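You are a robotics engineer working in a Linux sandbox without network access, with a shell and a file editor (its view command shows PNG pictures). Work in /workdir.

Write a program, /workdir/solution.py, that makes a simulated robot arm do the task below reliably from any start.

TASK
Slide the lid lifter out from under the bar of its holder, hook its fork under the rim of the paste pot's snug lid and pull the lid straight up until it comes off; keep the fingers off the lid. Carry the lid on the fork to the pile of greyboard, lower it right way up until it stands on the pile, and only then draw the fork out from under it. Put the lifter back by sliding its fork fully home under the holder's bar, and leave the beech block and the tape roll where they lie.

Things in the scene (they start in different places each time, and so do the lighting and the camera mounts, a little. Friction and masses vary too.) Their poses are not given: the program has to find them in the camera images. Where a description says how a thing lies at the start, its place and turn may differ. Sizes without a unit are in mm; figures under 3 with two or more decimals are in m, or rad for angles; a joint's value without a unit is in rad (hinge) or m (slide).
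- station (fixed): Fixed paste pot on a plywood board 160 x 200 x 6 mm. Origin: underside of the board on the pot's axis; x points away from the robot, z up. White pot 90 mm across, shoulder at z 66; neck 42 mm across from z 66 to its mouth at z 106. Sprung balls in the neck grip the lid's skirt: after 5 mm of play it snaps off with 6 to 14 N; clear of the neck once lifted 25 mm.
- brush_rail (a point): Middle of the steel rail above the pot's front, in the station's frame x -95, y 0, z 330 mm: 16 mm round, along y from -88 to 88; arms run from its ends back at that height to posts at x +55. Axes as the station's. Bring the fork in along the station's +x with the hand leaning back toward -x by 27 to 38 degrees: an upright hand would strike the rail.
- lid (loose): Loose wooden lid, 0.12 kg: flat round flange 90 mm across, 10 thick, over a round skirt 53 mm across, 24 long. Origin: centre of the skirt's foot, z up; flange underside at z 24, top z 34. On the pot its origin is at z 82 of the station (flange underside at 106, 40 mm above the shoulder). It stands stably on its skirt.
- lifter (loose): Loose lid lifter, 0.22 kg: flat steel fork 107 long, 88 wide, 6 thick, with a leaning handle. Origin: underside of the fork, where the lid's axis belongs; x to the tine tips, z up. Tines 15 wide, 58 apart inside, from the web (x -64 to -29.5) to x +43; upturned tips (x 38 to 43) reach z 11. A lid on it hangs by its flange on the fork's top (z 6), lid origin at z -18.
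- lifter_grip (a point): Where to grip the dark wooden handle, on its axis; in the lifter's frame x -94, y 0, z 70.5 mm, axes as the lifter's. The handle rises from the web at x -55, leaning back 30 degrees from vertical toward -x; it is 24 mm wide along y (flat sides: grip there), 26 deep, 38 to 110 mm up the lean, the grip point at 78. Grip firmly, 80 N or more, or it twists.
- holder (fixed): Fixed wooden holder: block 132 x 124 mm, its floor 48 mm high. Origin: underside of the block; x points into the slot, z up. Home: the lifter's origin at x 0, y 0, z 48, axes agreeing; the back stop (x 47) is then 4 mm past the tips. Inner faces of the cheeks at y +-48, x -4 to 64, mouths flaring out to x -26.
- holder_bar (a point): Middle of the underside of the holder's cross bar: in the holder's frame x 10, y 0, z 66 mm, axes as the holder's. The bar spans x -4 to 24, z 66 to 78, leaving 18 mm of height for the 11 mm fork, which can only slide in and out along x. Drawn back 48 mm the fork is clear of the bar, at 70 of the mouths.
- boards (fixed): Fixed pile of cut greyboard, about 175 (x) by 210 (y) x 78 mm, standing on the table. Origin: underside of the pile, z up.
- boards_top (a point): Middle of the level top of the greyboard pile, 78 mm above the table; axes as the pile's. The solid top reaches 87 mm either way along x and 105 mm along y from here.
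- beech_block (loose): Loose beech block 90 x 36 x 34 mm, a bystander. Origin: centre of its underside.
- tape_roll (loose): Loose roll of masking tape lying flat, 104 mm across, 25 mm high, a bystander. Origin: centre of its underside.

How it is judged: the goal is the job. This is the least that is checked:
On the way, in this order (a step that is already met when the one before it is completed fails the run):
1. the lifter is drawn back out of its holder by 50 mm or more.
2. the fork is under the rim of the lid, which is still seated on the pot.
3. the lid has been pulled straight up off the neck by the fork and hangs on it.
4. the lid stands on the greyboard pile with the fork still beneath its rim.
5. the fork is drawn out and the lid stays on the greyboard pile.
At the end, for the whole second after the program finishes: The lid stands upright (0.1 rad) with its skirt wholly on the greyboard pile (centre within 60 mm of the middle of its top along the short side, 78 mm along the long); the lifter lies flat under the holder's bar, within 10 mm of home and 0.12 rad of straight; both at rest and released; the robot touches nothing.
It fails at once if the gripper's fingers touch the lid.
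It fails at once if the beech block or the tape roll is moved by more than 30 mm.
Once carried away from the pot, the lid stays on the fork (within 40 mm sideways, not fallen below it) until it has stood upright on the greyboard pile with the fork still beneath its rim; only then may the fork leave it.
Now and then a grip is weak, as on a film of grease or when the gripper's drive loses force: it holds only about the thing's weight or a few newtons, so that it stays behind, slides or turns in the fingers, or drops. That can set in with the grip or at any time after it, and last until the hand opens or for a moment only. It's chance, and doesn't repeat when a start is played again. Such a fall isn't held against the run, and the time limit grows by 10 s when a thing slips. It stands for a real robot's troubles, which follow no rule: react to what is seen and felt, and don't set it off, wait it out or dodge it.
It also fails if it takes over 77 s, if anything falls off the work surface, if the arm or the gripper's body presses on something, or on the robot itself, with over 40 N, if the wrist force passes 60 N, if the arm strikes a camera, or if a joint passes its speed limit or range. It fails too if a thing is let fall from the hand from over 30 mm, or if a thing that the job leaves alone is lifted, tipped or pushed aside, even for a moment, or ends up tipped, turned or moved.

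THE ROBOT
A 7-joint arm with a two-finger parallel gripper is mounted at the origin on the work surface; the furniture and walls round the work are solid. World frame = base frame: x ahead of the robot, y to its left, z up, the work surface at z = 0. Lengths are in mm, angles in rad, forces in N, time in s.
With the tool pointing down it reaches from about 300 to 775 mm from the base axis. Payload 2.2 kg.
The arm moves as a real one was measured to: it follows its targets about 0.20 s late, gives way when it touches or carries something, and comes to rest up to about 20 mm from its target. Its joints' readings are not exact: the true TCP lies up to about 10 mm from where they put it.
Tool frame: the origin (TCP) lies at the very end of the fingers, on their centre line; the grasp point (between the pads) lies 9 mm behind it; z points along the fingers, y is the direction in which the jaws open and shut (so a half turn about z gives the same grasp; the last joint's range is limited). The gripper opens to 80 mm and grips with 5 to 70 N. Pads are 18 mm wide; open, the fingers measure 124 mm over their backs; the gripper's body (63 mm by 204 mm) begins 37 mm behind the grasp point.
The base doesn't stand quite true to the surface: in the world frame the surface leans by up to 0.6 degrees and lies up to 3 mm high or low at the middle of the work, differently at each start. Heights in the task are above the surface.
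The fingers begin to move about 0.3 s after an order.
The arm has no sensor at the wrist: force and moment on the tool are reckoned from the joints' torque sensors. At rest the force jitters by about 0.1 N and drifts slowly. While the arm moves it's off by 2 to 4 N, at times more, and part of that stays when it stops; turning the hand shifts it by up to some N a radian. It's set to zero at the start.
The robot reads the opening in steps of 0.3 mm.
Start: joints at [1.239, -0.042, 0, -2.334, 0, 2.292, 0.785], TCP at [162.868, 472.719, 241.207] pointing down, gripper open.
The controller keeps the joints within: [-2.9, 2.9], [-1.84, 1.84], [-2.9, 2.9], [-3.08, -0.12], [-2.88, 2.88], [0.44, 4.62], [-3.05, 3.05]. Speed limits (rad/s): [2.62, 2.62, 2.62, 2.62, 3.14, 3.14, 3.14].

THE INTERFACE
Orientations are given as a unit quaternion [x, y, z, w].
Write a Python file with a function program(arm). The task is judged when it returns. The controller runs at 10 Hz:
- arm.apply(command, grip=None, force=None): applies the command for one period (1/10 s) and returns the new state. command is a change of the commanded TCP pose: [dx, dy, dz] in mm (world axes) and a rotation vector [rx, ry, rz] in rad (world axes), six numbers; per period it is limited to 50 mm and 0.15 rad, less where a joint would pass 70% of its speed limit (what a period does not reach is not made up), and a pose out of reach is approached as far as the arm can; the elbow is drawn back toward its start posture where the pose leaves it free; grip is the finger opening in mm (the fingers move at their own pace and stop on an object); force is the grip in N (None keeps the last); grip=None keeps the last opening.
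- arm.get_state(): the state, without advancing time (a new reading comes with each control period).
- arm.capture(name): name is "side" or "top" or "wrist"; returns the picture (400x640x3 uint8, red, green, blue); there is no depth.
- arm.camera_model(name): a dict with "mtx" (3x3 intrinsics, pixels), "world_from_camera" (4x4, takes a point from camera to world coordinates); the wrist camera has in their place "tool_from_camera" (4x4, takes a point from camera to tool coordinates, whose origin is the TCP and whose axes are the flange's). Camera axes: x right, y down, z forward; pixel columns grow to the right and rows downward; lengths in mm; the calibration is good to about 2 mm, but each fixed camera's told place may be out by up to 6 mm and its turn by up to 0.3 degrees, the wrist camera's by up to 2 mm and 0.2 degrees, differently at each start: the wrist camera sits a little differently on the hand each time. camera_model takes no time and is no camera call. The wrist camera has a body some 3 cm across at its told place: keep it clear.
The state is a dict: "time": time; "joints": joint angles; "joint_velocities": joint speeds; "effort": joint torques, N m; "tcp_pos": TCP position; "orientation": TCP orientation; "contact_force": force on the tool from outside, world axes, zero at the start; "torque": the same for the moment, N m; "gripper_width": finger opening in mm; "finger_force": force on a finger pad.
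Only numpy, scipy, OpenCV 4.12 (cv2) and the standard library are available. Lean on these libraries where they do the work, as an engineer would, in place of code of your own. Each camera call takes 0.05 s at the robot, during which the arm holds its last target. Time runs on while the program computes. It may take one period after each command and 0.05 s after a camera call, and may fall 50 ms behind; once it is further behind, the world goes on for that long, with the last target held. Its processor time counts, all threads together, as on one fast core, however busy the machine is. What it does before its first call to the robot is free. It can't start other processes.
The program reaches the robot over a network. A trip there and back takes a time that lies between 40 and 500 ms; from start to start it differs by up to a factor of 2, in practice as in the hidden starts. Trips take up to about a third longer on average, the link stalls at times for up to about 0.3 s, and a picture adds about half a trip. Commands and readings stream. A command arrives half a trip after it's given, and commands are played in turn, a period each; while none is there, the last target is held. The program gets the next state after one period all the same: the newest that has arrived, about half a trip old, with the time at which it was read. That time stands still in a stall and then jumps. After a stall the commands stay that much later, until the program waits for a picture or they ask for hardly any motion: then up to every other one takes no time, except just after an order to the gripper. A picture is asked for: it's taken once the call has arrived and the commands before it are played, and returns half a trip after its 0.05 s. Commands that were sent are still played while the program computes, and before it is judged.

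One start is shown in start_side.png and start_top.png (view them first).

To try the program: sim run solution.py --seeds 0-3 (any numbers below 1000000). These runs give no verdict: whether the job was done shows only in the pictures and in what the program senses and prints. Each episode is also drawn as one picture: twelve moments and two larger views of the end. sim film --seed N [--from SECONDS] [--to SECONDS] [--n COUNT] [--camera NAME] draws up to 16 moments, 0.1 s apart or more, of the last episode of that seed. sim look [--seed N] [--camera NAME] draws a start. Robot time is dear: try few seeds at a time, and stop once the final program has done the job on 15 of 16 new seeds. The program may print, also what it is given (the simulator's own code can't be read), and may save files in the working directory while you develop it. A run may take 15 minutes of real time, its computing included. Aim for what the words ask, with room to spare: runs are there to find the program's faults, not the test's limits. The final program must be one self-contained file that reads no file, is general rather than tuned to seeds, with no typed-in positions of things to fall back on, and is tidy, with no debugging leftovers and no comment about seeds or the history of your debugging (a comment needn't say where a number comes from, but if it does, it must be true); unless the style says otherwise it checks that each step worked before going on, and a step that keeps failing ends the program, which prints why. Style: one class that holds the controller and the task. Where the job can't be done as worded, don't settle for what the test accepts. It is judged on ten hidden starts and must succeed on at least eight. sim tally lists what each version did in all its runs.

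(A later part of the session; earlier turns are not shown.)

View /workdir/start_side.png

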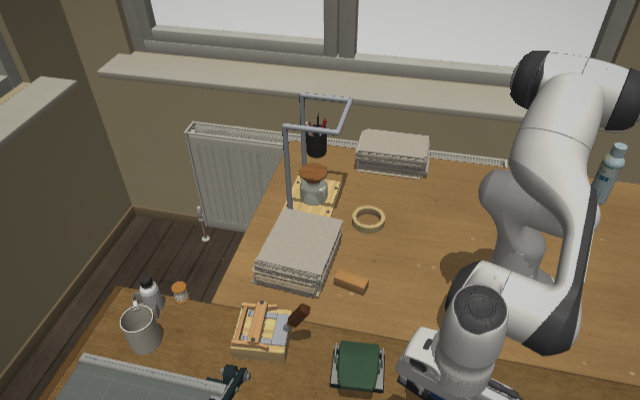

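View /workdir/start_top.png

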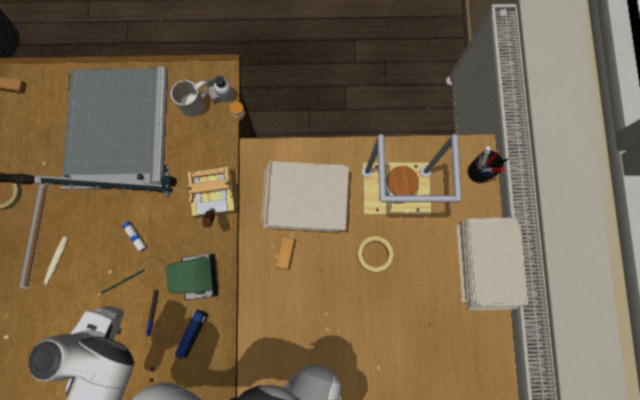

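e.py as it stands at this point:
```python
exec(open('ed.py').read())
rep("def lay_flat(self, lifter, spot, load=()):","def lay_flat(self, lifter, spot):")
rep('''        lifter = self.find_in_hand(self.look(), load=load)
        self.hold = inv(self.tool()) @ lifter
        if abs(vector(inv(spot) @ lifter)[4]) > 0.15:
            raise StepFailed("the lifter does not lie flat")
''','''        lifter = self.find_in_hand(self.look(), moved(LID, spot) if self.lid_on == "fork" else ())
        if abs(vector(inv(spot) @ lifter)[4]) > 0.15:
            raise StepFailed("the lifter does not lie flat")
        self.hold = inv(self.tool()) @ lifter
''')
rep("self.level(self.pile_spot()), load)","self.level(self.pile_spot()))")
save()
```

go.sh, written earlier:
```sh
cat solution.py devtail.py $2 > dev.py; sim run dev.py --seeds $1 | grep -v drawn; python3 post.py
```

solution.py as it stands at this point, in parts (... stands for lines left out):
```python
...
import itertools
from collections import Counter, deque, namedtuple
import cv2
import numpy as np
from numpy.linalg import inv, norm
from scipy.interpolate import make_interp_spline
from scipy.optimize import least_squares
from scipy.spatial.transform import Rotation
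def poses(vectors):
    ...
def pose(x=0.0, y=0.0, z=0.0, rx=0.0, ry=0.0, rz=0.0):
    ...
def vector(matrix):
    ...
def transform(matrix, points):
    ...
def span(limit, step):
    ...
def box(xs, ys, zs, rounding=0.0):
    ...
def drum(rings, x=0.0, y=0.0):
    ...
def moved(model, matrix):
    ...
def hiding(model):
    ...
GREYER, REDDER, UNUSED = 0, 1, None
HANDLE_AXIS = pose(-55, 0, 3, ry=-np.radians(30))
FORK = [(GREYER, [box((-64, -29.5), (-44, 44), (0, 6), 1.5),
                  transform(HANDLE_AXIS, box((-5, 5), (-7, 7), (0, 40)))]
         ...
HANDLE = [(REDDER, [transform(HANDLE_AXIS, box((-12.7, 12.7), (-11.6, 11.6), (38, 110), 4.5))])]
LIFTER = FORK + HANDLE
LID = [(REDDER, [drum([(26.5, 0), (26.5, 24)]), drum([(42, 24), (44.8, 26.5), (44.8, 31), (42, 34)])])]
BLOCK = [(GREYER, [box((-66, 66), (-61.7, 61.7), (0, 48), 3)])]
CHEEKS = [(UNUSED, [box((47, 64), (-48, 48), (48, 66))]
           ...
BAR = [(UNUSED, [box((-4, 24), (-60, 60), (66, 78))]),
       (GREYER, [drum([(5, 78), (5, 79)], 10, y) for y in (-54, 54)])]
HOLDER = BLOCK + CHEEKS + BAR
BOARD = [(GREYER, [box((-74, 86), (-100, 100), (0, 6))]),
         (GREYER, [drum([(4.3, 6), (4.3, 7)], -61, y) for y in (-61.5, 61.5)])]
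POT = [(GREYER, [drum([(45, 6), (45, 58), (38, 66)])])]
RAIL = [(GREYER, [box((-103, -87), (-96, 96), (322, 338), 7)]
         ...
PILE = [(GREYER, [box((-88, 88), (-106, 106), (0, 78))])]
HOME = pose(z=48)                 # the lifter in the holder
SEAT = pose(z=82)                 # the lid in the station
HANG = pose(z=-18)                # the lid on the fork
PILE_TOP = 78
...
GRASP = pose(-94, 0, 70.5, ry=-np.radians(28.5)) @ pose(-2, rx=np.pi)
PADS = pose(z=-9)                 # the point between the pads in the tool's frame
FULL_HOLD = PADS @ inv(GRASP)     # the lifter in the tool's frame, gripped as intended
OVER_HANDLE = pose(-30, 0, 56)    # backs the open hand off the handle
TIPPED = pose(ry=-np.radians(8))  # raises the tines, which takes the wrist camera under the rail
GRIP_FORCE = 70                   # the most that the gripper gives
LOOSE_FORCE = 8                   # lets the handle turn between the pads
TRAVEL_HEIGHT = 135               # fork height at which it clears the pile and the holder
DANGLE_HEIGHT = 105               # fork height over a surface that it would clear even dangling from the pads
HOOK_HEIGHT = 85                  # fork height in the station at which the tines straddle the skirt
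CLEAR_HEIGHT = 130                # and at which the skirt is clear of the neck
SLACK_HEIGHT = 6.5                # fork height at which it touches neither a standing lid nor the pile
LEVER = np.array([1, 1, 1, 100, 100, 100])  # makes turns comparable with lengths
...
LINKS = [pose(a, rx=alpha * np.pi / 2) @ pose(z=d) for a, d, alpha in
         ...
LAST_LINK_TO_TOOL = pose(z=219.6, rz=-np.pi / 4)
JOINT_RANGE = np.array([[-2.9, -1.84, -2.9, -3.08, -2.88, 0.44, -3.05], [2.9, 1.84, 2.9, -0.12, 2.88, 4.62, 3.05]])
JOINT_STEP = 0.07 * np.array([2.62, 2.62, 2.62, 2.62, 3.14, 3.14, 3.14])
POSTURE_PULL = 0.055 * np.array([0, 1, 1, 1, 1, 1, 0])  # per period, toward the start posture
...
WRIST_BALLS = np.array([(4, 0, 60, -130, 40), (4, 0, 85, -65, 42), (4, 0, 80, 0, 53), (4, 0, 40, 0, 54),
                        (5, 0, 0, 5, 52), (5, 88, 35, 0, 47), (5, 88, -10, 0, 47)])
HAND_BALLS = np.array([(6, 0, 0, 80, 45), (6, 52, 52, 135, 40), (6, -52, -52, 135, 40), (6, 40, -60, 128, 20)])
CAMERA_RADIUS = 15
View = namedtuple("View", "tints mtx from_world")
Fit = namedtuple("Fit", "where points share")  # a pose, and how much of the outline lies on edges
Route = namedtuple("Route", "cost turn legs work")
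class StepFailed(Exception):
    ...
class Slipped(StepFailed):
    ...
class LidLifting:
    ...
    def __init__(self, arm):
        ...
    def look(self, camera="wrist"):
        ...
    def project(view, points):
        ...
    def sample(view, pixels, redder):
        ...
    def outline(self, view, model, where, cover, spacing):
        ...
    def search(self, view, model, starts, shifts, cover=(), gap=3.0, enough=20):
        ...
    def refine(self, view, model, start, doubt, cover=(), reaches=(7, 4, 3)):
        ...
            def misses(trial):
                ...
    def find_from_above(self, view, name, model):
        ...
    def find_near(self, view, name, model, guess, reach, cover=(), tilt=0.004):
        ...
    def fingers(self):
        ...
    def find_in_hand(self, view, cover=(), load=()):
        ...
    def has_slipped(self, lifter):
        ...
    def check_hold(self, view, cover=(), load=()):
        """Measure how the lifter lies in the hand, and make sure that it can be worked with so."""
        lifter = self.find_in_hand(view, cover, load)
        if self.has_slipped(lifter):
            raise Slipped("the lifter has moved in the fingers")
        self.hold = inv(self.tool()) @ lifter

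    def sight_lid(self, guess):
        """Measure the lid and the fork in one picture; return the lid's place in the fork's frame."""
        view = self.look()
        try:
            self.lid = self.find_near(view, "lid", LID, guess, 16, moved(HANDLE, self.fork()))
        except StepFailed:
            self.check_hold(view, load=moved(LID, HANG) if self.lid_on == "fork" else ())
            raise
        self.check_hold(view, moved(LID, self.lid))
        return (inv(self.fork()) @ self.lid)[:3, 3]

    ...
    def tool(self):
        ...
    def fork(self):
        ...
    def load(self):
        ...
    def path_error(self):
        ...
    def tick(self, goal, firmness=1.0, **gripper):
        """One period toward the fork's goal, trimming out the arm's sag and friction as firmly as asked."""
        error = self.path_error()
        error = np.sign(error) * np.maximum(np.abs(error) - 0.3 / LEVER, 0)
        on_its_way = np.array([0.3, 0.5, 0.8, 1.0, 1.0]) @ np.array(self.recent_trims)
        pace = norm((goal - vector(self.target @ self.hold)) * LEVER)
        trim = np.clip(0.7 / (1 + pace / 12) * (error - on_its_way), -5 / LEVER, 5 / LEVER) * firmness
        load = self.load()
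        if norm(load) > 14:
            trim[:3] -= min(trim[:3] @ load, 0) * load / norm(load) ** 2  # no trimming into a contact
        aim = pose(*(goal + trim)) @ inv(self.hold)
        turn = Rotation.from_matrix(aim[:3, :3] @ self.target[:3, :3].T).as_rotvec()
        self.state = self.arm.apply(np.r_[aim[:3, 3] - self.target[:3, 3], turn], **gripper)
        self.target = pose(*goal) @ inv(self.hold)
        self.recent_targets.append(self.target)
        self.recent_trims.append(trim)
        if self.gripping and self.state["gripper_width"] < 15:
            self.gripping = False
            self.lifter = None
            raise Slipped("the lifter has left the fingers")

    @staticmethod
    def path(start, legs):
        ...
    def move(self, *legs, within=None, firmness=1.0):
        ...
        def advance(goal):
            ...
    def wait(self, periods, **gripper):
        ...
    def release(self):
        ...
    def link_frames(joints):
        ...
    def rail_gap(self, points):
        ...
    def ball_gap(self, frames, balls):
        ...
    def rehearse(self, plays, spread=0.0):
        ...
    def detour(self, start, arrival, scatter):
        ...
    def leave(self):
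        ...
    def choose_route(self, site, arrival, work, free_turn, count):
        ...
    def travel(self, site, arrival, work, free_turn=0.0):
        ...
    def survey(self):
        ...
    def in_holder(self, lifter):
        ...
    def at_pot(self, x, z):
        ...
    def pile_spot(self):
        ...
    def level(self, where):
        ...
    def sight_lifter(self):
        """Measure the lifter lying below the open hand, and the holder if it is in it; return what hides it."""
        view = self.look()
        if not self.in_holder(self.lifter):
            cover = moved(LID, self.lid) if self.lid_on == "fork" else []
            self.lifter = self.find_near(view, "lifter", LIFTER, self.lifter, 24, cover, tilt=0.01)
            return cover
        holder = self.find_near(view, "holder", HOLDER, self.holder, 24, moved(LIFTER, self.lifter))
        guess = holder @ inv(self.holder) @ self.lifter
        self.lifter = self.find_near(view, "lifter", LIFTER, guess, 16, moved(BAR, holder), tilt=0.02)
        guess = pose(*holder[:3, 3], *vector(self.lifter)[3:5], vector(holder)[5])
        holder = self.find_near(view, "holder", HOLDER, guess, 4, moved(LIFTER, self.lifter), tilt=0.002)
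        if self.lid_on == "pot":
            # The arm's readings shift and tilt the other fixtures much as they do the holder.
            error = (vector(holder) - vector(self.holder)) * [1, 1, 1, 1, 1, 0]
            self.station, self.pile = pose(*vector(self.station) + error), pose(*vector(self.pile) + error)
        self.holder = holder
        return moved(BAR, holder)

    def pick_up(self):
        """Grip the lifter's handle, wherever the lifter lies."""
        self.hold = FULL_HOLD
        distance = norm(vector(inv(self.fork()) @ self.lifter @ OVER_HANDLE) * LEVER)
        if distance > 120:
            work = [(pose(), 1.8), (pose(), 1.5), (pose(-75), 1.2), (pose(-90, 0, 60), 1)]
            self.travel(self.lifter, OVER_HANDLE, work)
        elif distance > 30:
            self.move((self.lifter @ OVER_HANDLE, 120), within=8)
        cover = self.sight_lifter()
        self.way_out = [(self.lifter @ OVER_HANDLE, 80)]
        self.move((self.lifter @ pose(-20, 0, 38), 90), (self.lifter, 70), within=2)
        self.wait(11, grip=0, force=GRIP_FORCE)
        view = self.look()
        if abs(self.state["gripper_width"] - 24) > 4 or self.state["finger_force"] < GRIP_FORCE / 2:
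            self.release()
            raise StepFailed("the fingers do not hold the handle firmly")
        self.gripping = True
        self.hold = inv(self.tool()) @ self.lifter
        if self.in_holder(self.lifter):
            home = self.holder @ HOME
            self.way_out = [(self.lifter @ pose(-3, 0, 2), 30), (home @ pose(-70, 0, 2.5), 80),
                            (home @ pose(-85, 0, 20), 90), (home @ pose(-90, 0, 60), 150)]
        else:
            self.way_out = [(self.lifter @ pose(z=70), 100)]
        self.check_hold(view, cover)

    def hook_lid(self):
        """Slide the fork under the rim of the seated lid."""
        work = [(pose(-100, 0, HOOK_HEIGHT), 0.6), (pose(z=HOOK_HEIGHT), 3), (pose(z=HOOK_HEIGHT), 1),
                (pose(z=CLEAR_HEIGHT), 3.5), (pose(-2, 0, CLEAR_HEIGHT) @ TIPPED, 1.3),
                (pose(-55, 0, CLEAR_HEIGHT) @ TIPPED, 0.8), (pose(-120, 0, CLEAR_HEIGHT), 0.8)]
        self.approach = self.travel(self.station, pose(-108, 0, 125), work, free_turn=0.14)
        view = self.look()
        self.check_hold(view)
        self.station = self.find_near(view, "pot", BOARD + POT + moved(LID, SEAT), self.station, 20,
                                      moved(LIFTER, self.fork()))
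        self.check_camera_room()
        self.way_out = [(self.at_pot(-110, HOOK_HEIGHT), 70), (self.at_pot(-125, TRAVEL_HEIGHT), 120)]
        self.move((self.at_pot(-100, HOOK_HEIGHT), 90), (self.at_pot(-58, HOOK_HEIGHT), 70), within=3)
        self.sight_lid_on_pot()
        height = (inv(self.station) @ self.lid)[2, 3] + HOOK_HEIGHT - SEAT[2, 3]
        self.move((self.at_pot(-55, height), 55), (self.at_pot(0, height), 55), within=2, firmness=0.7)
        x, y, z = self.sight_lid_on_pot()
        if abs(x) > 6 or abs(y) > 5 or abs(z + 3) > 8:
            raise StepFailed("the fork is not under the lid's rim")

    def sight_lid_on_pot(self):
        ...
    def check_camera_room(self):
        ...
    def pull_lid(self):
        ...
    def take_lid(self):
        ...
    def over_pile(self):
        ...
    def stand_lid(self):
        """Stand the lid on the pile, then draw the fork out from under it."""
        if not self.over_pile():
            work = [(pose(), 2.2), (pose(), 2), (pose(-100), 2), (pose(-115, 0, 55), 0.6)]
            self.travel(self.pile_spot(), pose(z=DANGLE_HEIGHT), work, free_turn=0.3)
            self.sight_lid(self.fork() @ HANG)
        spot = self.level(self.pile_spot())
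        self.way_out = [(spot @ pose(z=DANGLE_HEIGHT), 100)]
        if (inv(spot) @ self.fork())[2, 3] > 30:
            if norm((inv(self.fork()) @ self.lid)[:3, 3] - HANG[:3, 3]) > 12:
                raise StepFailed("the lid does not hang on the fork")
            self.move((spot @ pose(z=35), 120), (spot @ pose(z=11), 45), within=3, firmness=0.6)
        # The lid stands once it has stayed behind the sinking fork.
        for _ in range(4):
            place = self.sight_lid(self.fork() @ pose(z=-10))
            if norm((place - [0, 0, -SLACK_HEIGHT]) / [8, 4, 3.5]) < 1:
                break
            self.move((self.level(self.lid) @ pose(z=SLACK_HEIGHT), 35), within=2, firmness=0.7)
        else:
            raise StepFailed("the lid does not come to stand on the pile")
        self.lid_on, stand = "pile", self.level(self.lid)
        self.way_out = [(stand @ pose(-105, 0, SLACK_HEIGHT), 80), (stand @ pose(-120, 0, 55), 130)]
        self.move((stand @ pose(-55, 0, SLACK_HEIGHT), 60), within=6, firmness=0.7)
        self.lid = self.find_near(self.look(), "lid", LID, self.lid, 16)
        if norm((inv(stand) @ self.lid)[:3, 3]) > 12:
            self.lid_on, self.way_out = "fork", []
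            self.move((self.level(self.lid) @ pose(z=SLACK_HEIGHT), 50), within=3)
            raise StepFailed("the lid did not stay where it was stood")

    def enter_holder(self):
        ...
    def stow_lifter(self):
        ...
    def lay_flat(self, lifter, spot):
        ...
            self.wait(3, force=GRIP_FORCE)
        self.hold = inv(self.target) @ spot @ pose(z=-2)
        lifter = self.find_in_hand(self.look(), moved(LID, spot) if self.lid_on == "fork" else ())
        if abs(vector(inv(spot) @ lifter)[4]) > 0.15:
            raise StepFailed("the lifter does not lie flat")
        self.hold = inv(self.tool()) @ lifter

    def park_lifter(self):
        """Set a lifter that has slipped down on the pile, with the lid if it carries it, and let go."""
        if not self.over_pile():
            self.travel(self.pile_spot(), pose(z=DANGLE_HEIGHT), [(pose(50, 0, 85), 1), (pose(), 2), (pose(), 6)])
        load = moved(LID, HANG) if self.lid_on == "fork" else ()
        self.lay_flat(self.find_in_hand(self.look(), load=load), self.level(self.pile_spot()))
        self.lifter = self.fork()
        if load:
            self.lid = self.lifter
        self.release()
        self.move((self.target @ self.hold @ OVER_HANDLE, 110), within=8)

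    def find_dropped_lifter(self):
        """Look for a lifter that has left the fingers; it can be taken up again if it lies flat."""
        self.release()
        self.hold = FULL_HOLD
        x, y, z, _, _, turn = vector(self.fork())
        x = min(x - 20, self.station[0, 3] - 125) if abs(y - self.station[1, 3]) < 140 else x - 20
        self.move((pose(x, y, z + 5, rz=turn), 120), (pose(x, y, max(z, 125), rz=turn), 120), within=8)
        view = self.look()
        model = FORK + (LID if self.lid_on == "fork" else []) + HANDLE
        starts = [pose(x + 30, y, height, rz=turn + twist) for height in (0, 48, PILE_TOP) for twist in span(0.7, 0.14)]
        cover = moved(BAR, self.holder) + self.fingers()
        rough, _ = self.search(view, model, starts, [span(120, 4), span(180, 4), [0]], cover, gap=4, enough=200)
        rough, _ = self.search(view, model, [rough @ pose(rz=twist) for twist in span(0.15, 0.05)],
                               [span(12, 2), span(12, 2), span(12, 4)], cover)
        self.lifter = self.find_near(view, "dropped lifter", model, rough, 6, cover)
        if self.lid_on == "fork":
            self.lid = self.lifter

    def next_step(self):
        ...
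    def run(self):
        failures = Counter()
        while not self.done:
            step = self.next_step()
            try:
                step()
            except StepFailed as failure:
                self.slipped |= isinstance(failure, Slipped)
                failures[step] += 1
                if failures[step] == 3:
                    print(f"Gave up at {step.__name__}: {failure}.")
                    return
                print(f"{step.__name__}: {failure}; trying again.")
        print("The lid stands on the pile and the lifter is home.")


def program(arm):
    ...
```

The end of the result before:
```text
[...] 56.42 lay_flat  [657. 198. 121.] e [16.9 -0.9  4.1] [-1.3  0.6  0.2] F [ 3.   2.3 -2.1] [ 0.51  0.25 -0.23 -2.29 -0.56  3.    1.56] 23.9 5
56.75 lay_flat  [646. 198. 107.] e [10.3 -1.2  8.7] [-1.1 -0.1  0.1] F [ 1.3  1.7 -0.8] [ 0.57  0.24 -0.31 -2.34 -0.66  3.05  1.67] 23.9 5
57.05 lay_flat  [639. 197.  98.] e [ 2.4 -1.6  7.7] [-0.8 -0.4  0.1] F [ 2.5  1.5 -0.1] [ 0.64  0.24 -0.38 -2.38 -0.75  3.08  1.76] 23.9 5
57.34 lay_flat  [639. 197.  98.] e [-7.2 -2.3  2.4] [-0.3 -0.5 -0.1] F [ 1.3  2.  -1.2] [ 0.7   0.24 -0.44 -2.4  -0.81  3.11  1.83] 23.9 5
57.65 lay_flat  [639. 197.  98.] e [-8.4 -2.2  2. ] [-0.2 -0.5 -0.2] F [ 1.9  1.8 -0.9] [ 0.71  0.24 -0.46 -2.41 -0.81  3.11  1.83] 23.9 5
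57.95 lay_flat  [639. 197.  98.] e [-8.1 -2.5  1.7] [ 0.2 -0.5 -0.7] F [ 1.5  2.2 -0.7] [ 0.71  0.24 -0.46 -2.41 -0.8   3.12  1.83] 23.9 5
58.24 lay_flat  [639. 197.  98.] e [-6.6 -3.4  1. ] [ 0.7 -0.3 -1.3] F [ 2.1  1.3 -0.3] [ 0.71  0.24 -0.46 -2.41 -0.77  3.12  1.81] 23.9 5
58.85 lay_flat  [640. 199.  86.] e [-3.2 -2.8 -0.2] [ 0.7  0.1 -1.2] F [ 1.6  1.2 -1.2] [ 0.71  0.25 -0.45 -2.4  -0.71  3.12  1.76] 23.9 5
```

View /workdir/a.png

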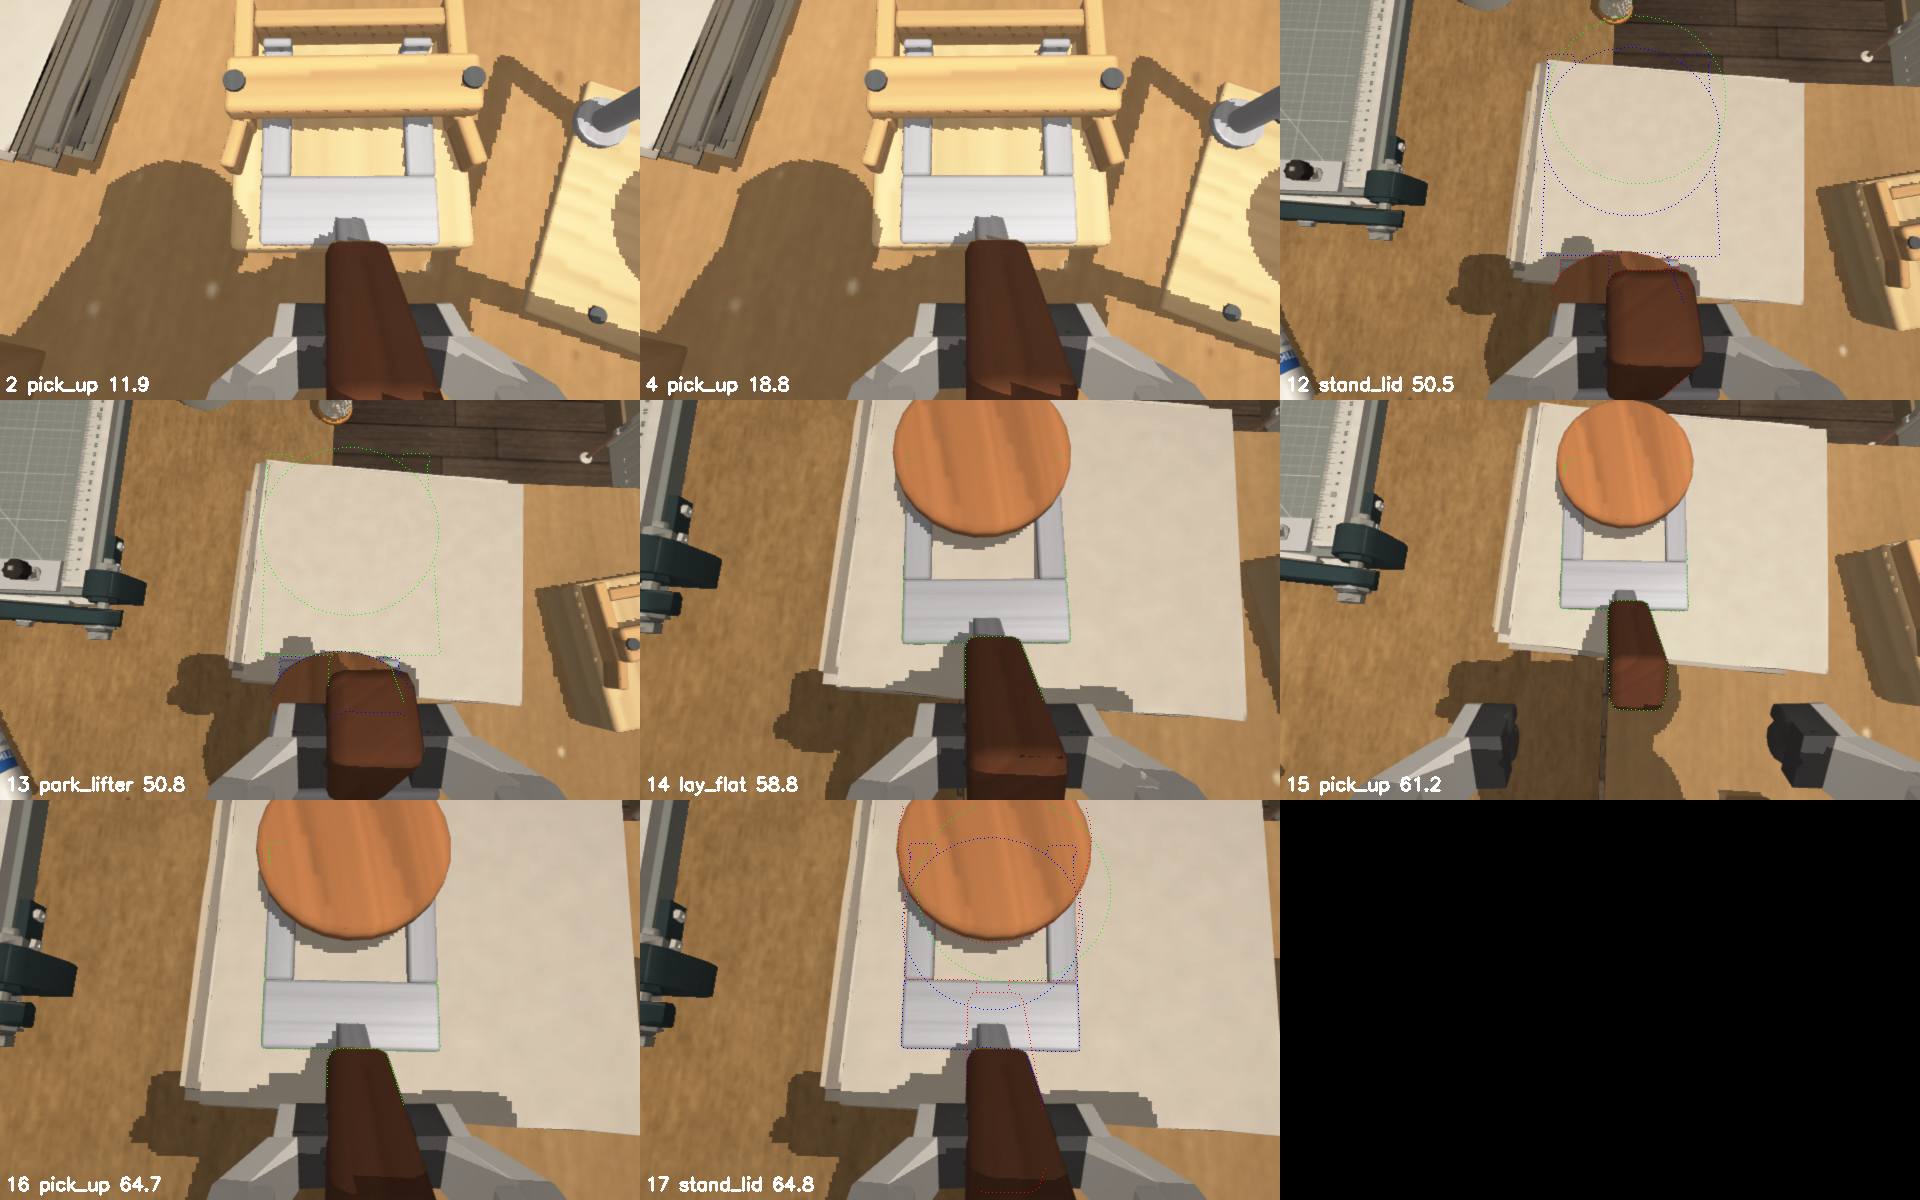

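```bash
cd /workdir && python3 - <<'E'
import pickle,glob
d=pickle.load(open('d/r257768.pkl','rb'))
ev=sorted([(s['time'],'',s) for s in d['log']]+[(p['state']['time'],'PIC',p['state']) for p in d['pics']],key=lambda x:x[0])
for t,k,s in ev:
    if 11.1<t<12.5 or 18.2<t<19.4 or 25<t<26.2: print(round(t,2),k,round(s['gripper_width'],1),round(s['finger_force'],1))
for f in sorted(glob.glob('old/r*.pkl')+glob.glob('d/r*.pkl')):
    L=pickle.load(open(f,'rb'))['log']
    print(f,[(round(s['time'],1),round(s['finger_force'])) for s in L if s['gripper_width']<24.6 and s['finger_force']<60][:14])
E
```

```text
11.12  52.3 0.0
11.12  52.3 0.0
11.39  25.7 0.1
11.49  23.7 69.5
11.89 PIC 23.9 9.7
12.0  23.9 9.7
12.09  23.9 9.7
12.19  23.9 9.7
12.29  24.4 0.0
12.39  31.7 0.0
12.49  41.3 0.0
18.24  52.8 0.0
18.34  42.6 0.0
18.42  35.1 0.0
18.54  23.7 70.0
18.64  23.7 70.0
18.81 PIC 23.9 23.5
18.9  23.9 22.3
19.01  23.9 22.3
19.11  23.9 22.3
19.22  24.2 0.0
19.3  30.2 0.0
25.05  55.1 0.0
25.16  44.5 0.0
25.25  35.1 0.0
25.36  24.4 0.0
25.46  23.7 69.9
25.65 PIC 23.7 69.9
25.75  23.7 69.9
25.85  23.7 69.9
25.95  23.7 69.9
26.05  23.7 69.9
26.15  23.7 69.9
d/r0af4c2.pkl [(10.9, 14), (11.1, 13), (11.2, 13), (11.2, 13), (11.3, 13), (11.4, 13), (52.9, 28)]
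d/r257768.pkl [(12.0, 10), (12.1, 10), (12.2, 10), (12.3, 0), (18.9, 22), (19.0, 22), (19.1, 22), (19.2, 0), (25.4, 0), (44.8, 5), (44.9, 5), (45.0, 5), (45.1, 5), (45.2, 5)]
d/r37e885.pkl [(22.8, 5), (22.9, 5), (23.0, 5), (23.1, 5), (23.2, 5), (23.3, 5), (23.4, 5), (23.5, 5), (23.6, 5), (23.7, 5), (23.8, 5), (23.9, 5), (24.0, 5), (24.1, 5)]
d/r3da18b.pkl []
d/r4b7efa.pkl [(32.7, 5), (32.9, 5), (32.9, 5), (33.1, 5), (33.1, 5), (33.2, 5), (33.4, 5), (33.5, 5), (33.6, 5), (33.6, 5), (33.8, 5), (33.9, 5), (34.0, 5), (34.0, 5)]
d/r6f6eab.pkl []
d/r792d22.pkl [(43.5, 5), (43.6, 5), (43.6, 5), (43.8, 5), (43.9, 5), (44.0, 5), (44.1, 5), (44.1, 5), (44.2, 5), (44.4, 5), (44.5, 5), (44.6, 5), (44.6, 5), (44.7, 5)]
d/rcac4ba.pkl [(52.9, 4)]
d/re2dd25.pkl []
d/rf31537.pkl [(51.4, 26)]
old/r204383.pkl []
old/r208034.pkl [(47.4, 5)]
old/r208058.pkl []
old/r346949.pkl [(11.4, 18), (22.0, 15), (22.1, 15), (22.2, 15), (22.3, 15), (22.4, 15), (22.5, 15), (22.6, 15), (22.7, 15), (22.8, 15), (22.9, 15), (23.0, 15), (23.1, 15), (23.2, 15)]
old/r4b9117.pkl []
```

```bash
cd /workdir && cat > e.py <<'E'
exec(open('ed.py').read())
rep('''            raise Slipped("the lifter has left the fingers")
''','''            raise Slipped("the lifter has left the fingers")
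        if self.gripping and not self.slipped and self.lid_on == "pot" and self.in_holder(self.fork()):
            self.check_firmness()
''')
rep('''    def sight_lid(self, guess):''','''    def check_firmness(self):
        if self.state["finger_force"] < GRIP_FORCE / 2:
            raise Slipped("the grip is too weak to pull the lid with")

    def sight_lid(self, guess):''')
rep('''        self.check_hold(view)
        self.station =''','''        self.check_firmness()
        self.check_hold(view)
        self.station =''')
rep('''            raise StepFailed("the fork is not under the lid's rim")
''','''            raise StepFailed("the fork is not under the lid's rim")
        self.check_firmness()
''')
block('''        distance = norm(vector(inv(self.fork()) @ self.lifter @ OVER_HANDLE) * LEVER)''','''        self.wait(11, grip=0''','''        distance = norm(vector(inv(self.fork()) @ self.lifter) * LEVER)
        if distance > 160:
            work = [(pose(), 1.8), (pose(), 1.5), (pose(-75), 1.2), (pose(-90, 0, 60), 1)]
            self.travel(self.lifter, OVER_HANDLE, work)
        elif distance > 35:
            self.move((self.lifter @ OVER_HANDLE, 120), within=8)
        cover = self.sight_lifter()
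        self.way_out = [(self.lifter @ OVER_HANDLE, 80)]
        if distance > 35:
            self.move((self.lifter @ pose(-20, 0, 38), 90), (self.lifter, 70), within=2)
        elif norm(vector(inv(self.fork()) @ self.lifter) * LEVER) > 3:
            self.move((self.lifter, 70), within=2.5)
''')
rep('''            cover = moved(LID, self.lid) if self.lid_on == "fork" else []
''','''            cover = []
            if self.lid_on == "fork":
                self.lid = self.find_near(view, "lid", LID, self.lid, 36, moved(HANDLE, self.lifter))
                cover = moved(LID, self.lid)
''')
rep('''            place = self.sight_lid(self.fork() @ pose(z=-10))
''','''            place = self.sight_lid(self.lid)
''')
rep('''(spot @ pose(z=11), 45), within=3, firmness=0.6)
''','''(spot @ pose(z=11), 45), within=3, firmness=0.6)
            self.lid = self.fork() @ pose(z=-10)
''')
block("    def park_lifter(self","    def find_dropped_lifter",'''    def park_lifter(self):
        """Set a lifter that is badly held down, back in the holder or else on the pile, and let go."""
        if self.in_holder(self.fork()):
            self.move((self.holder @ HOME @ pose(-2, 0, 1), 60), within=4, firmness=0.5)
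        else:
            if not self.over_pile():
                work = [(pose(50, 0, 85), 1), (pose(), 2), (pose(), 5)]
                self.travel(self.pile_spot(), pose(z=DANGLE_HEIGHT), work)
            load = moved(LID, HANG) if self.lid_on == "fork" else ()
            self.lay_flat(self.find_in_hand(self.look(), load=load), self.level(self.pile_spot()))
        self.lifter = self.fork()
        if self.lid_on == "fork":
            self.lid = self.lifter @ pose(10)
        self.release()

''')
rep("if failures[step] == 3:","if failures[step] == 4:")
save()
E
python3 e.py; sed 's/STAGE/hook_lid/;s/TICK/4/' weak.tpl > wE.py; sed -i 's/stage==/stage==/' wE.py
for a in "10 wA.py" "12 wB.py" "13 wE.py"; do sh go.sh $a; grep -A70 WEAK $(ls -t d/*.txt|head -1) | cut -c1-130 | grep -v rehearse|head -42; done
```

```text
seed 10: ran (72.75 s, 2.79 s of it while the program computed)
  peaks (forces smoothed over 0.04 s; joint_speed as a share of its limit): {'wrist_N': 16.94, 'joint_speed': 0.69}
  printed:
    d/rac0cd8
    stand_lid: the lifter has moved in the fingers; trying again.
    The lid stands on the pile and the lifter is home.
1 run
d/rac0cd8 arm 40 (pull_lid sph 7 q5 0.22) link7 16 cam 8.3 (pull_lid 28.6) max|q3| 2.48 limit 0.11
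 31.4 WEAK
 37.3   moved err [-0.2 5.9 -2.4 | 0.011 0.005 -0.000] F [ 1.3  2.3 -1. ] q [ 0.05  0.49 -0.58  2.9 ]
 37.5    hold [-7.9 -1.7 6.4 | -0.003 -1.008 0.009] q 0.85
 37.5 !! stand_lid Slipped('the lifter has moved in the fingers')
 37.5 PARK_LIFTER
 37.8    hold [-7.9 -1.7 6.4 | -0.002 -1.008 0.010] q 0.82
 37.8 LAY_FLAT
 41.2   moved err [2.6 0.1 7.3 | -0.005 -0.004 -0.002] F [0.  0.5 3.2] q [ 0.36  0.05 -0.4   2.81]
 45.4   moved err [-1.2 -0.8 4.6 | 0.007 -0.004 -0.009] F [1.6 1.8 1.9] q [ 0.28 -0.54 -0.7   3.17]
 45.8    hold [-1.6 -1.5 8.3 | 0.006 -0.009 0.002] q 0.91
 46.7 PICK_UP
 46.9    lid [671.5 203.5 84.5 | 0.012 -0.014 0.056] d [24.5 0.0 -1.0 | -0.001 -0.000 -0.004] q 1.00 in fork [36.6 2.0 -4.3 | 0.01
 46.9    lifter [638.1 201.9 85.1 | 0.016 -0.004 0.057] d [1.1 0.4 0.0 | 0.003 0.009 -0.004] q 1.00 in fork  
 48.6   moved err [-2.0 -1.3 -0.6 | 0.003 0.001 -0.002] F [ 0.8  2.2 -0.6] q [ 0.31 -0.51 -0.37  3.19]
 50.0    hold [-0.8 -1.5 0.7 | -0.003 0.004 -0.014] q 0.99
 50.0 STAND_LID
 50.2    lid [672.0 203.3 85.1 | 0.012 -0.014 0.051] d [0.5 -0.3 0.6 | -0.000 -0.000 -0.005] q 1.00 in fork [32.8 -0.7 -0.4 | -0.0
 50.2    hold [-0.8 -1.5 0.7 | -0.003 0.004 -0.015] q 0.99
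 52.6   moved err [-1.3 0.8 -1.1 | 0.001 -0.003 0.002] F [ 1.9  0.4 -0.6] q [ 0.35 -0.4  -0.19  3.14]
 52.9    lid [672.9 204.6 85.7 | 0.010 -0.017 0.057] d [1.0 1.3 0.6 | -0.002 -0.003 0.006] q 1.00 in fork [1.2 0.9 -5.5 | 0.003 -0
 52.9    hold [-0.8 -1.5 0.6 | -0.002 0.004 -0.015] q 0.97
 55.0   moved err [5.4 -1.5 -0.3 | -0.008 0.003 0.004] F [ 1.4  1.8 -1.8] q [ 0.28 -0.63 -0.19  3.18]
 55.2    lid [671.1 206.4 84.8 | 0.010 -0.017 0.043] d [-1.7 1.9 -0.9 | 0.000 -0.000 -0.014] q 1.00 in fork [50.9 2.1 -7.0 | 0.011
 55.2 STOW_LIFTER
 56.7   moved err [12.0 -0.9 -4.4 | 0.010 -0.035 -0.014] F [ 1.5  1.5 -1.4] q [ 0.19 -1.62 -0.13  3.19]
 62.3   moved err [-2.5 3.2 1.8 | -0.001 0.020 0.029] F [ 0.4  2.2 -1.9] q [ 0.4  -2.01  1.37  2.57]
 62.5    hold [-0.4 -1.5 0.0 | -0.001 0.000 -0.013] q 0.97
 62.5    holder [588.6 -97.4 -2.6 | -0.004 -0.008 0.202] d [-2.1 -0.5 -6.5 | -0.000 -0.001 -0.009] q 1.00 in fork  
 65.1   moved err [7.3 -3.9 2.2 | 0.001 -0.016 -0.012] F [2.1 2.9 5.4] q [ 0.21 -0.84  1.8   2.81]
 68.0   moved err [-0.7 -1.9 7.4 | -0.003 -0.010 -0.000] F [-3.7  1.8 14.2] q [ 0.24 -0.29  1.66  2.92]
 68.2    hold [-0.6 -1.5 0.4 | 0.001 0.007 -0.012] q 0.90
 68.2    holder [589.5 -96.7 3.8 | -0.004 -0.014 0.211] d [1.0 0.6 6.4 | -0.001 -0.006 0.009] q 0.84 in fork  
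 71.0   moved err [3.6 -1.7 -5.7 | 0.000 0.005 0.002] F [1.3 2.  0.5] q [ 0.05 -0.12  1.32  2.96]
 71.3    holder [589.4 -97.1 5.2 | -0.005 -0.016 0.212] d [-0.1 -0.4 1.4 | -0.001 -0.002 0.001] q 0.97 in fork  
 71.3    lifter [591.8 -98.6 53.5 | -0.006 -0.008 0.210] d [6.3 0.5 -1.6 | 0.001 0.017 0.008] q 0.99 in fork  
 71.3    holder [589.3 -97.2 4.8 | -0.006 -0.009 0.211] d [-0.1 -0.1 -0.5 | -0.000 -0.001 -0.001] q 0.99 in fork  
 71.3 END True
seed 12: stopped at 77.00 s: out of time (77.0 s, 2.6 s of it while the program computed)
  peaks (forces smoothed over 0.04 s; joint_speed as a share of its limit): {'wrist_N': 10.17, 'joint_speed': 0.66}
  printed:
    d/r3fd048
    take_lid: the lifter has moved in the fingers; trying again.
1 run
d/r3fd048 arm 36 (pull_lid sph 7 q5 0.02) link7 14 cam 6.5 (pull_lid 54.9) max|q3| 2.51 limit 0.10
 21.9 WEAK
 23.1   moved err [5.9 -1.8 -8.3 | 0.007 -0.011 0.004] F [-2.4  1.3 -2.3] q [-0.42 -2.39 -0.03  3.09]
 23.8    lid [623.9 -318.4 90.2 | -0.006 -0.039 -0.116] d [-4.4 1.5 -15.0 | -0.001 0.001 -0.003] q 1.00 in fork [-3.6 1.1 -35.1 | 
 23.8    hold [-1.9 -0.3 -2.4 | 0.003 -0.387 0.008] q 0.98
 23.8 !! pull_lid Slipped('the lifter has moved in the fingers')
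 23.8 PARK_LIFTER
 27.4   moved err [9.3 -0.5 -3.0 | -0.007 -0.019 -0.001] F [-0.9  1.3 -2.5] q [-0.34 -1.65 -0.15  3.14]
 31.9   moved err [-3.0 3.1 -0.8 | 0.006 0.015 0.008] F [-0.8  1.2 -1.9] q [ 0.03  0.32 -0.67  2.82]
 32.2    hold [-3.1 0.1 -2.3 | 0.005 -0.594 0.007] q 1.00
 32.2 LAY_FLAT
 34.1   moved err [-2.1 1.9 3.1 | 0.005 0.003 -0.000] F [-0.2  1.5 -1.3] q [ 0.25  0.08 -0.75  2.86]
 37.2   moved err [2.6 -0.6 6.3 | -0.003 -0.004 -0.001] F [-0.1  2.9 -0.7] q [ 0.28 -0.29 -1.07  3.01]
 37.8    hold [-3.5 -0.3 0.5 | 0.005 -0.032 0.003] q 1.00
 38.7 PICK_UP
 38.9    lifter [615.5 251.7 86.3 | 0.005 -0.016 0.022] d [0.3 0.1 -1.0 | 0.010 -0.011 -0.008] q 1.00 in fork  
 40.1   moved err [0.9 -0.1 1.7 | 0.001 -0.010 -0.006] F [-1.4  2.   0.1] q [ 0.29 -0.33 -1.04  3.04]
 41.4    hold [-0.7 -0.2 0.7 | -0.002 0.002 0.002] q 0.99
 41.4 HOOK_LID
 42.5   moved err [3.0 2.8 -19.9 | 0.006 -0.003 0.002] F [-2.7  1.4 -1.9] q [ 0.16 -0.3  -0.76  2.95]
 46.6   moved err [1.4 2.7 3.7 | 0.019 0.002 0.011] F [-1.8  3.4 -0.9] q [-0.35 -1.68 -0.36  3.09]
 47.0    hold [-0.3 -0.3 0.4 | -0.001 -0.004 0.004] q 1.00
 47.0    pot [629.7 -321.6 7.2 | -0.018 -0.037 -0.159] d [3.2 -0.8 0.1 | -0.005 -0.004 0.001] q 0.86 in fork  
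 48.9   moved err [-1.2 -0.4 0.8 | -0.004 -0.012 0.000] F [-1.5  2.6 -0.7] q [-0.36 -2.29  0.05  3.25]
 49.1    lid [624.6 -318.5 90.5 | -0.018 -0.037 -0.157] d [-2.4 1.0 1.5 | 0.000 -0.000 0.002] q 1.00 in fork [56.4 1.9 -1.5 | 0.00
 49.1    hold [-0.3 -0.3 0.5 | -0.001 -0.008 0.003] q 0.99
 50.9   moved err [-1.8 0.1 -0.7 | 0.001 -0.003 0.001] F [-2.6  2.  -2.2] q [-0.41 -2.51  0.1   3.18]
 51.2    lid [624.2 -318.6 89.1 | -0.017 -0.034 -0.171] d [-0.4 -0.1 -1.4 | 0.000 0.003 -0.012] q 1.00 in fork [0.2 0.2 -3.5 | -0.
 51.2    hold [-0.6 -0.2 0.6 | 0.000 -0.003 0.004] q 0.98
 51.2 PULL_LID
 52.5   moved err [3.2 -1.0 -12.9 | 0.011 -0.003 0.001] F [-0.5  1.8 -6.2] q [-0.39 -2.44 -0.03  3.12]
 54.4    lid [625.1 -318.8 110.9 | -0.012 -0.030 -0.147] d [3.6 -2.0 5.8 | -0.002 -0.001 0.004] q 1.00 in fork [1.5 -0.7 -19.3 | 0
 54.4    hold [-0.6 -0.2 0.7 | 0.000 -0.006 0.003] q 0.97
 56.3   moved err [-3.5 0.1 -2.1 | -0.008 0.005 -0.003] F [-0.3  1.9 -3.9] q [-0.36 -2.27 -0.38  3.06]
 56.4    lid [620.6 -317.7 117.3 | -0.026 -0.032 -0.165] d [0.9 -0.1 0.4 | -0.001 -0.001 -0.006] q 1.00 in fork [-0.1 -0.1 -18.5 |
 56.4    hold [-0.7 -0.1 0.7 | 0.001 -0.003 0.004] q 0.96
 57.6   moved err [-0.3 -1.3 -1.0 | 0.009 0.036 -0.011] F [-1.1  1.5 -3.8] q [-0.41 -2.31 -0.41  3.24]
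 57.6 STAND_LID
 59.4   moved err [24.3 0.0 9.4 | -0.000 -0.064 0.002] F [-0.1  1.7 -2.3] q [-0.32 -1.68 -0.1   3.22]
 64.1   moved err [-3.3 3.0 -2.8 | 0.008 0.010 -0.008] F [-0.9  2.3 -2.4] q [ 0.02  0.59 -0.69  2.83]
 64.3    lid [613.4 249.8 174.0 | 0.003 -0.021 0.043] d [3.0 -3.4 1.1 | -0.002 -0.002 0.001] q 1.00 in fork [-0.2 -0.1 -18.8 | 0.0
 64.3    hold [-0.7 -0.2 0.6 | -0.001 -0.001 0.002] q 0.97
 67.0   moved err [2.7 0.6 3.3 | -0.003 -0.009 0.001] F [-1.8  1.6 -2.1] q [ 0.24  0.05 -1.2   2.95]
seed 13: ran (63.19 s, 2.34 s of it while the program computed)
  peaks (forces smoothed over 0.04 s; joint_speed as a share of its limit): {'wrist_N': 38.31, 'joint_speed': 0.67}
  printed:
    d/redd613
    take_lid: the grip is too weak to pull the lid with; trying again.
    stow_lifter: the arm met something on its way; trying again.
    stow_lifter: the fork does not go home into the holder; trying again.
    The lid stands on the pile and the lifter is home.
1 run
d/redd613 arm 38 (pull_lid sph 7 q5 -0.25) link7 14 cam 7.3 (pull_lid 31.4) max|q3| 2.43 limit 0.11
 10.6 WEAK
 10.8   moved err [9.5 -0.6 -4.6 | -0.001 0.012 -0.014] F [ 3.8  4.1 -2.2] q [-0.39  2.01 -0.43  3.37]
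 10.8 !! hook_lid Slipped('the grip is too weak to pull the lid with')
 10.8 PARK_LIFTER
 11.5   moved err [-3.7 -0.8 -0.5 | -0.006 0.001 -0.008] F [ 1.2  5.  -1.9] q [-0.41  1.97 -0.46  3.4 ]
 12.4 PICK_UP
 12.7    holder [559.8 27.6 3.2 | 0.000 -0.017 -0.288] d [-2.8 -1.0 -2.0 | -0.001 -0.002 -0.003] q 0.94 in fork  
 12.7    lifter [557.1 25.9 51.1 | 0.005 0.002 -0.289] d [4.4 -1.4 -0.6 | 0.008 0.018 0.008] q 0.93 in fork  
 12.7    holder [559.8 27.8 2.8 | 0.004 0.001 -0.288] d [0.0 0.2 -0.4 | -0.000 -0.002 0.000] q 0.52 in fork  
 14.4   moved err [1.7 0.5 -0.3 | -0.006 -0.011 0.002] F [ 3.5  4.5 -0.9] q [-0.39  2.01 -0.51  3.39]
 15.9    hold [-1.3 1.3 0.9 | 0.002 0.018 -0.001] q 0.91
 15.9 HOOK_LID
 18.0   moved err [5.7 0.1 -16.2 | 0.010 0.001 -0.005] F [ 2.1  3.8 -0.2] q [-0.32  0.97 -0.44  3.21]
 21.3   moved err [-1.0 4.9 2.5 | -0.019 0.014 0.027] F [ 3.3  4.8 -0.8] q [-0.2  -1.66  0.35  2.95]
 21.5    hold [-0.5 1.1 0.8 | 0.001 0.007 -0.002] q 0.93
 21.5    pot [621.2 -335.4 1.4 | -0.006 0.002 -0.120] d [-0.6 -8.6 -1.4 | -0.010 0.000 0.004] q 0.87 in fork  
 23.6   moved err [0.7 0.8 1.5 | 0.004 -0.007 0.003] F [ 2.   3.8 -0.9] q [-0.39 -2.26  0.07  3.08]
 24.0    lid [621.7 -330.5 84.1 | -0.006 0.002 -0.114] d [-0.3 4.4 0.8 | -0.000 -0.000 0.006] q 1.00 in fork [56.8 5.4 -1.8 | -0.0
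 24.0    hold [-0.6 1.0 1.0 | 0.001 0.006 -0.001] q 0.93
 25.7   moved err [0.8 0.4 0.3 | -0.001 -0.008 -0.001] F [ 3.4  3.5 -1.1] q [-0.47 -2.43 -0.15  3.04]
 25.9    lid [622.5 -330.0 84.6 | -0.007 -0.001 -0.115] d [0.7 0.6 0.5 | -0.001 -0.003 0.005] q 1.00 in fork [-2.1 0.5 -2.2 | -0.0
 25.9    hold [-0.8 1.2 1.0 | 0.002 0.010 -0.001] q 0.89
 25.9 PULL_LID
 27.2   moved err [2.7 -0.4 -13.8 | 0.011 -0.006 0.001] F [ 3.2  4.1 -3.4] q [-0.48 -2.32 -0.29  2.98]
 29.0    lid [625.1 -329.9 108.8 | -0.007 0.011 -0.066] d [5.1 -0.2 7.5 | -0.002 -0.001 0.003] q 1.00 in fork [1.6 0.7 -18.8 | 0.0
 29.0    hold [-0.8 1.2 1.0 | 0.002 0.008 -0.001] q 0.93
 30.3   moved err [-0.4 -1.2 -1.1 | -0.008 0.000 -0.003] F [ 3.5  2.8 -5.1] q [-0.48 -2.15 -0.5   2.91]
 30.5    lid [623.3 -330.0 113.0 | -0.014 0.002 -0.084] d [1.2 1.3 -0.5 | -0.001 -0.000 -0.009] q 1.00 in fork [1.6 0.7 -18.8 | -0
 30.5    hold [-0.8 1.1 1.0 | 0.001 0.008 -0.002] q 0.93
 31.7   moved err [-0.2 -0.4 -0.6 | 0.009 0.038 -0.018] F [ 3.8  2.9 -2.9] q [-0.52 -2.17 -0.55  3.07]
 31.7 STAND_LID
 33.5   moved err [24.0 -0.1 7.6 | 0.000 -0.065 0.001] F [ 1.8  2.5 -5.1] q [-0.42 -1.75 -0.33  3.05]
 37.8   moved err [0.1 -2.0 -5.7 | 0.000 0.004 0.017] F [-1.2  3.4 -4.5] q [-0.02  0.17 -0.57  2.86]
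 38.1    lid [584.1 278.1 165.2 | 0.006 0.003 0.128] d [7.0 5.5 2.9 | 0.001 -0.002 -0.004] q 1.00 in fork [1.5 0.4 -18.7 | -0.011 
 38.1    hold [-0.3 0.8 0.8 | -0.002 0.005 -0.002] q 0.97
 40.8   moved err [2.4 0.8 2.2 | -0.003 -0.005 -0.002] F [ 2.3  2.7 -2.4] q [ 0.2  -0.07 -1.08  2.99]
 41.2    lid [576.7 272.6 85.3 | 0.001 -0.005 0.110] d [-3.3 -2.0 1.2 | 0.001 -0.003 0.000] q 1.00 in fork [-3.2 -2.0 -7.8 | 0.002
 41.2    hold [-0.6 0.8 0.8 | -0.002 0.009 -0.001] q 0.96
 43.4   moved err [4.8 1.1 -0.2 | 0.006 0.001 0.004] F [ 2.5  3.1 -3.1] q [ 0.1  -0.15 -1.23  3.01]
 43.6    lid [574.6 275.5 84.7 | 0.001 -0.005 0.114] d [-1.8 3.2 -0.6 | 0.000 -0.000 0.004] q 1.00 in fork [51.2 2.4 -6.6 | -0.007
 43.6 STOW_LIFTER
 45.1   moved err [12.1 -0.5 -14.7 | 0.012 -0.004 -0.013] F [ 1.9  2.7 -1. ] q [-0.13 -0.08 -1.11  2.94]
```

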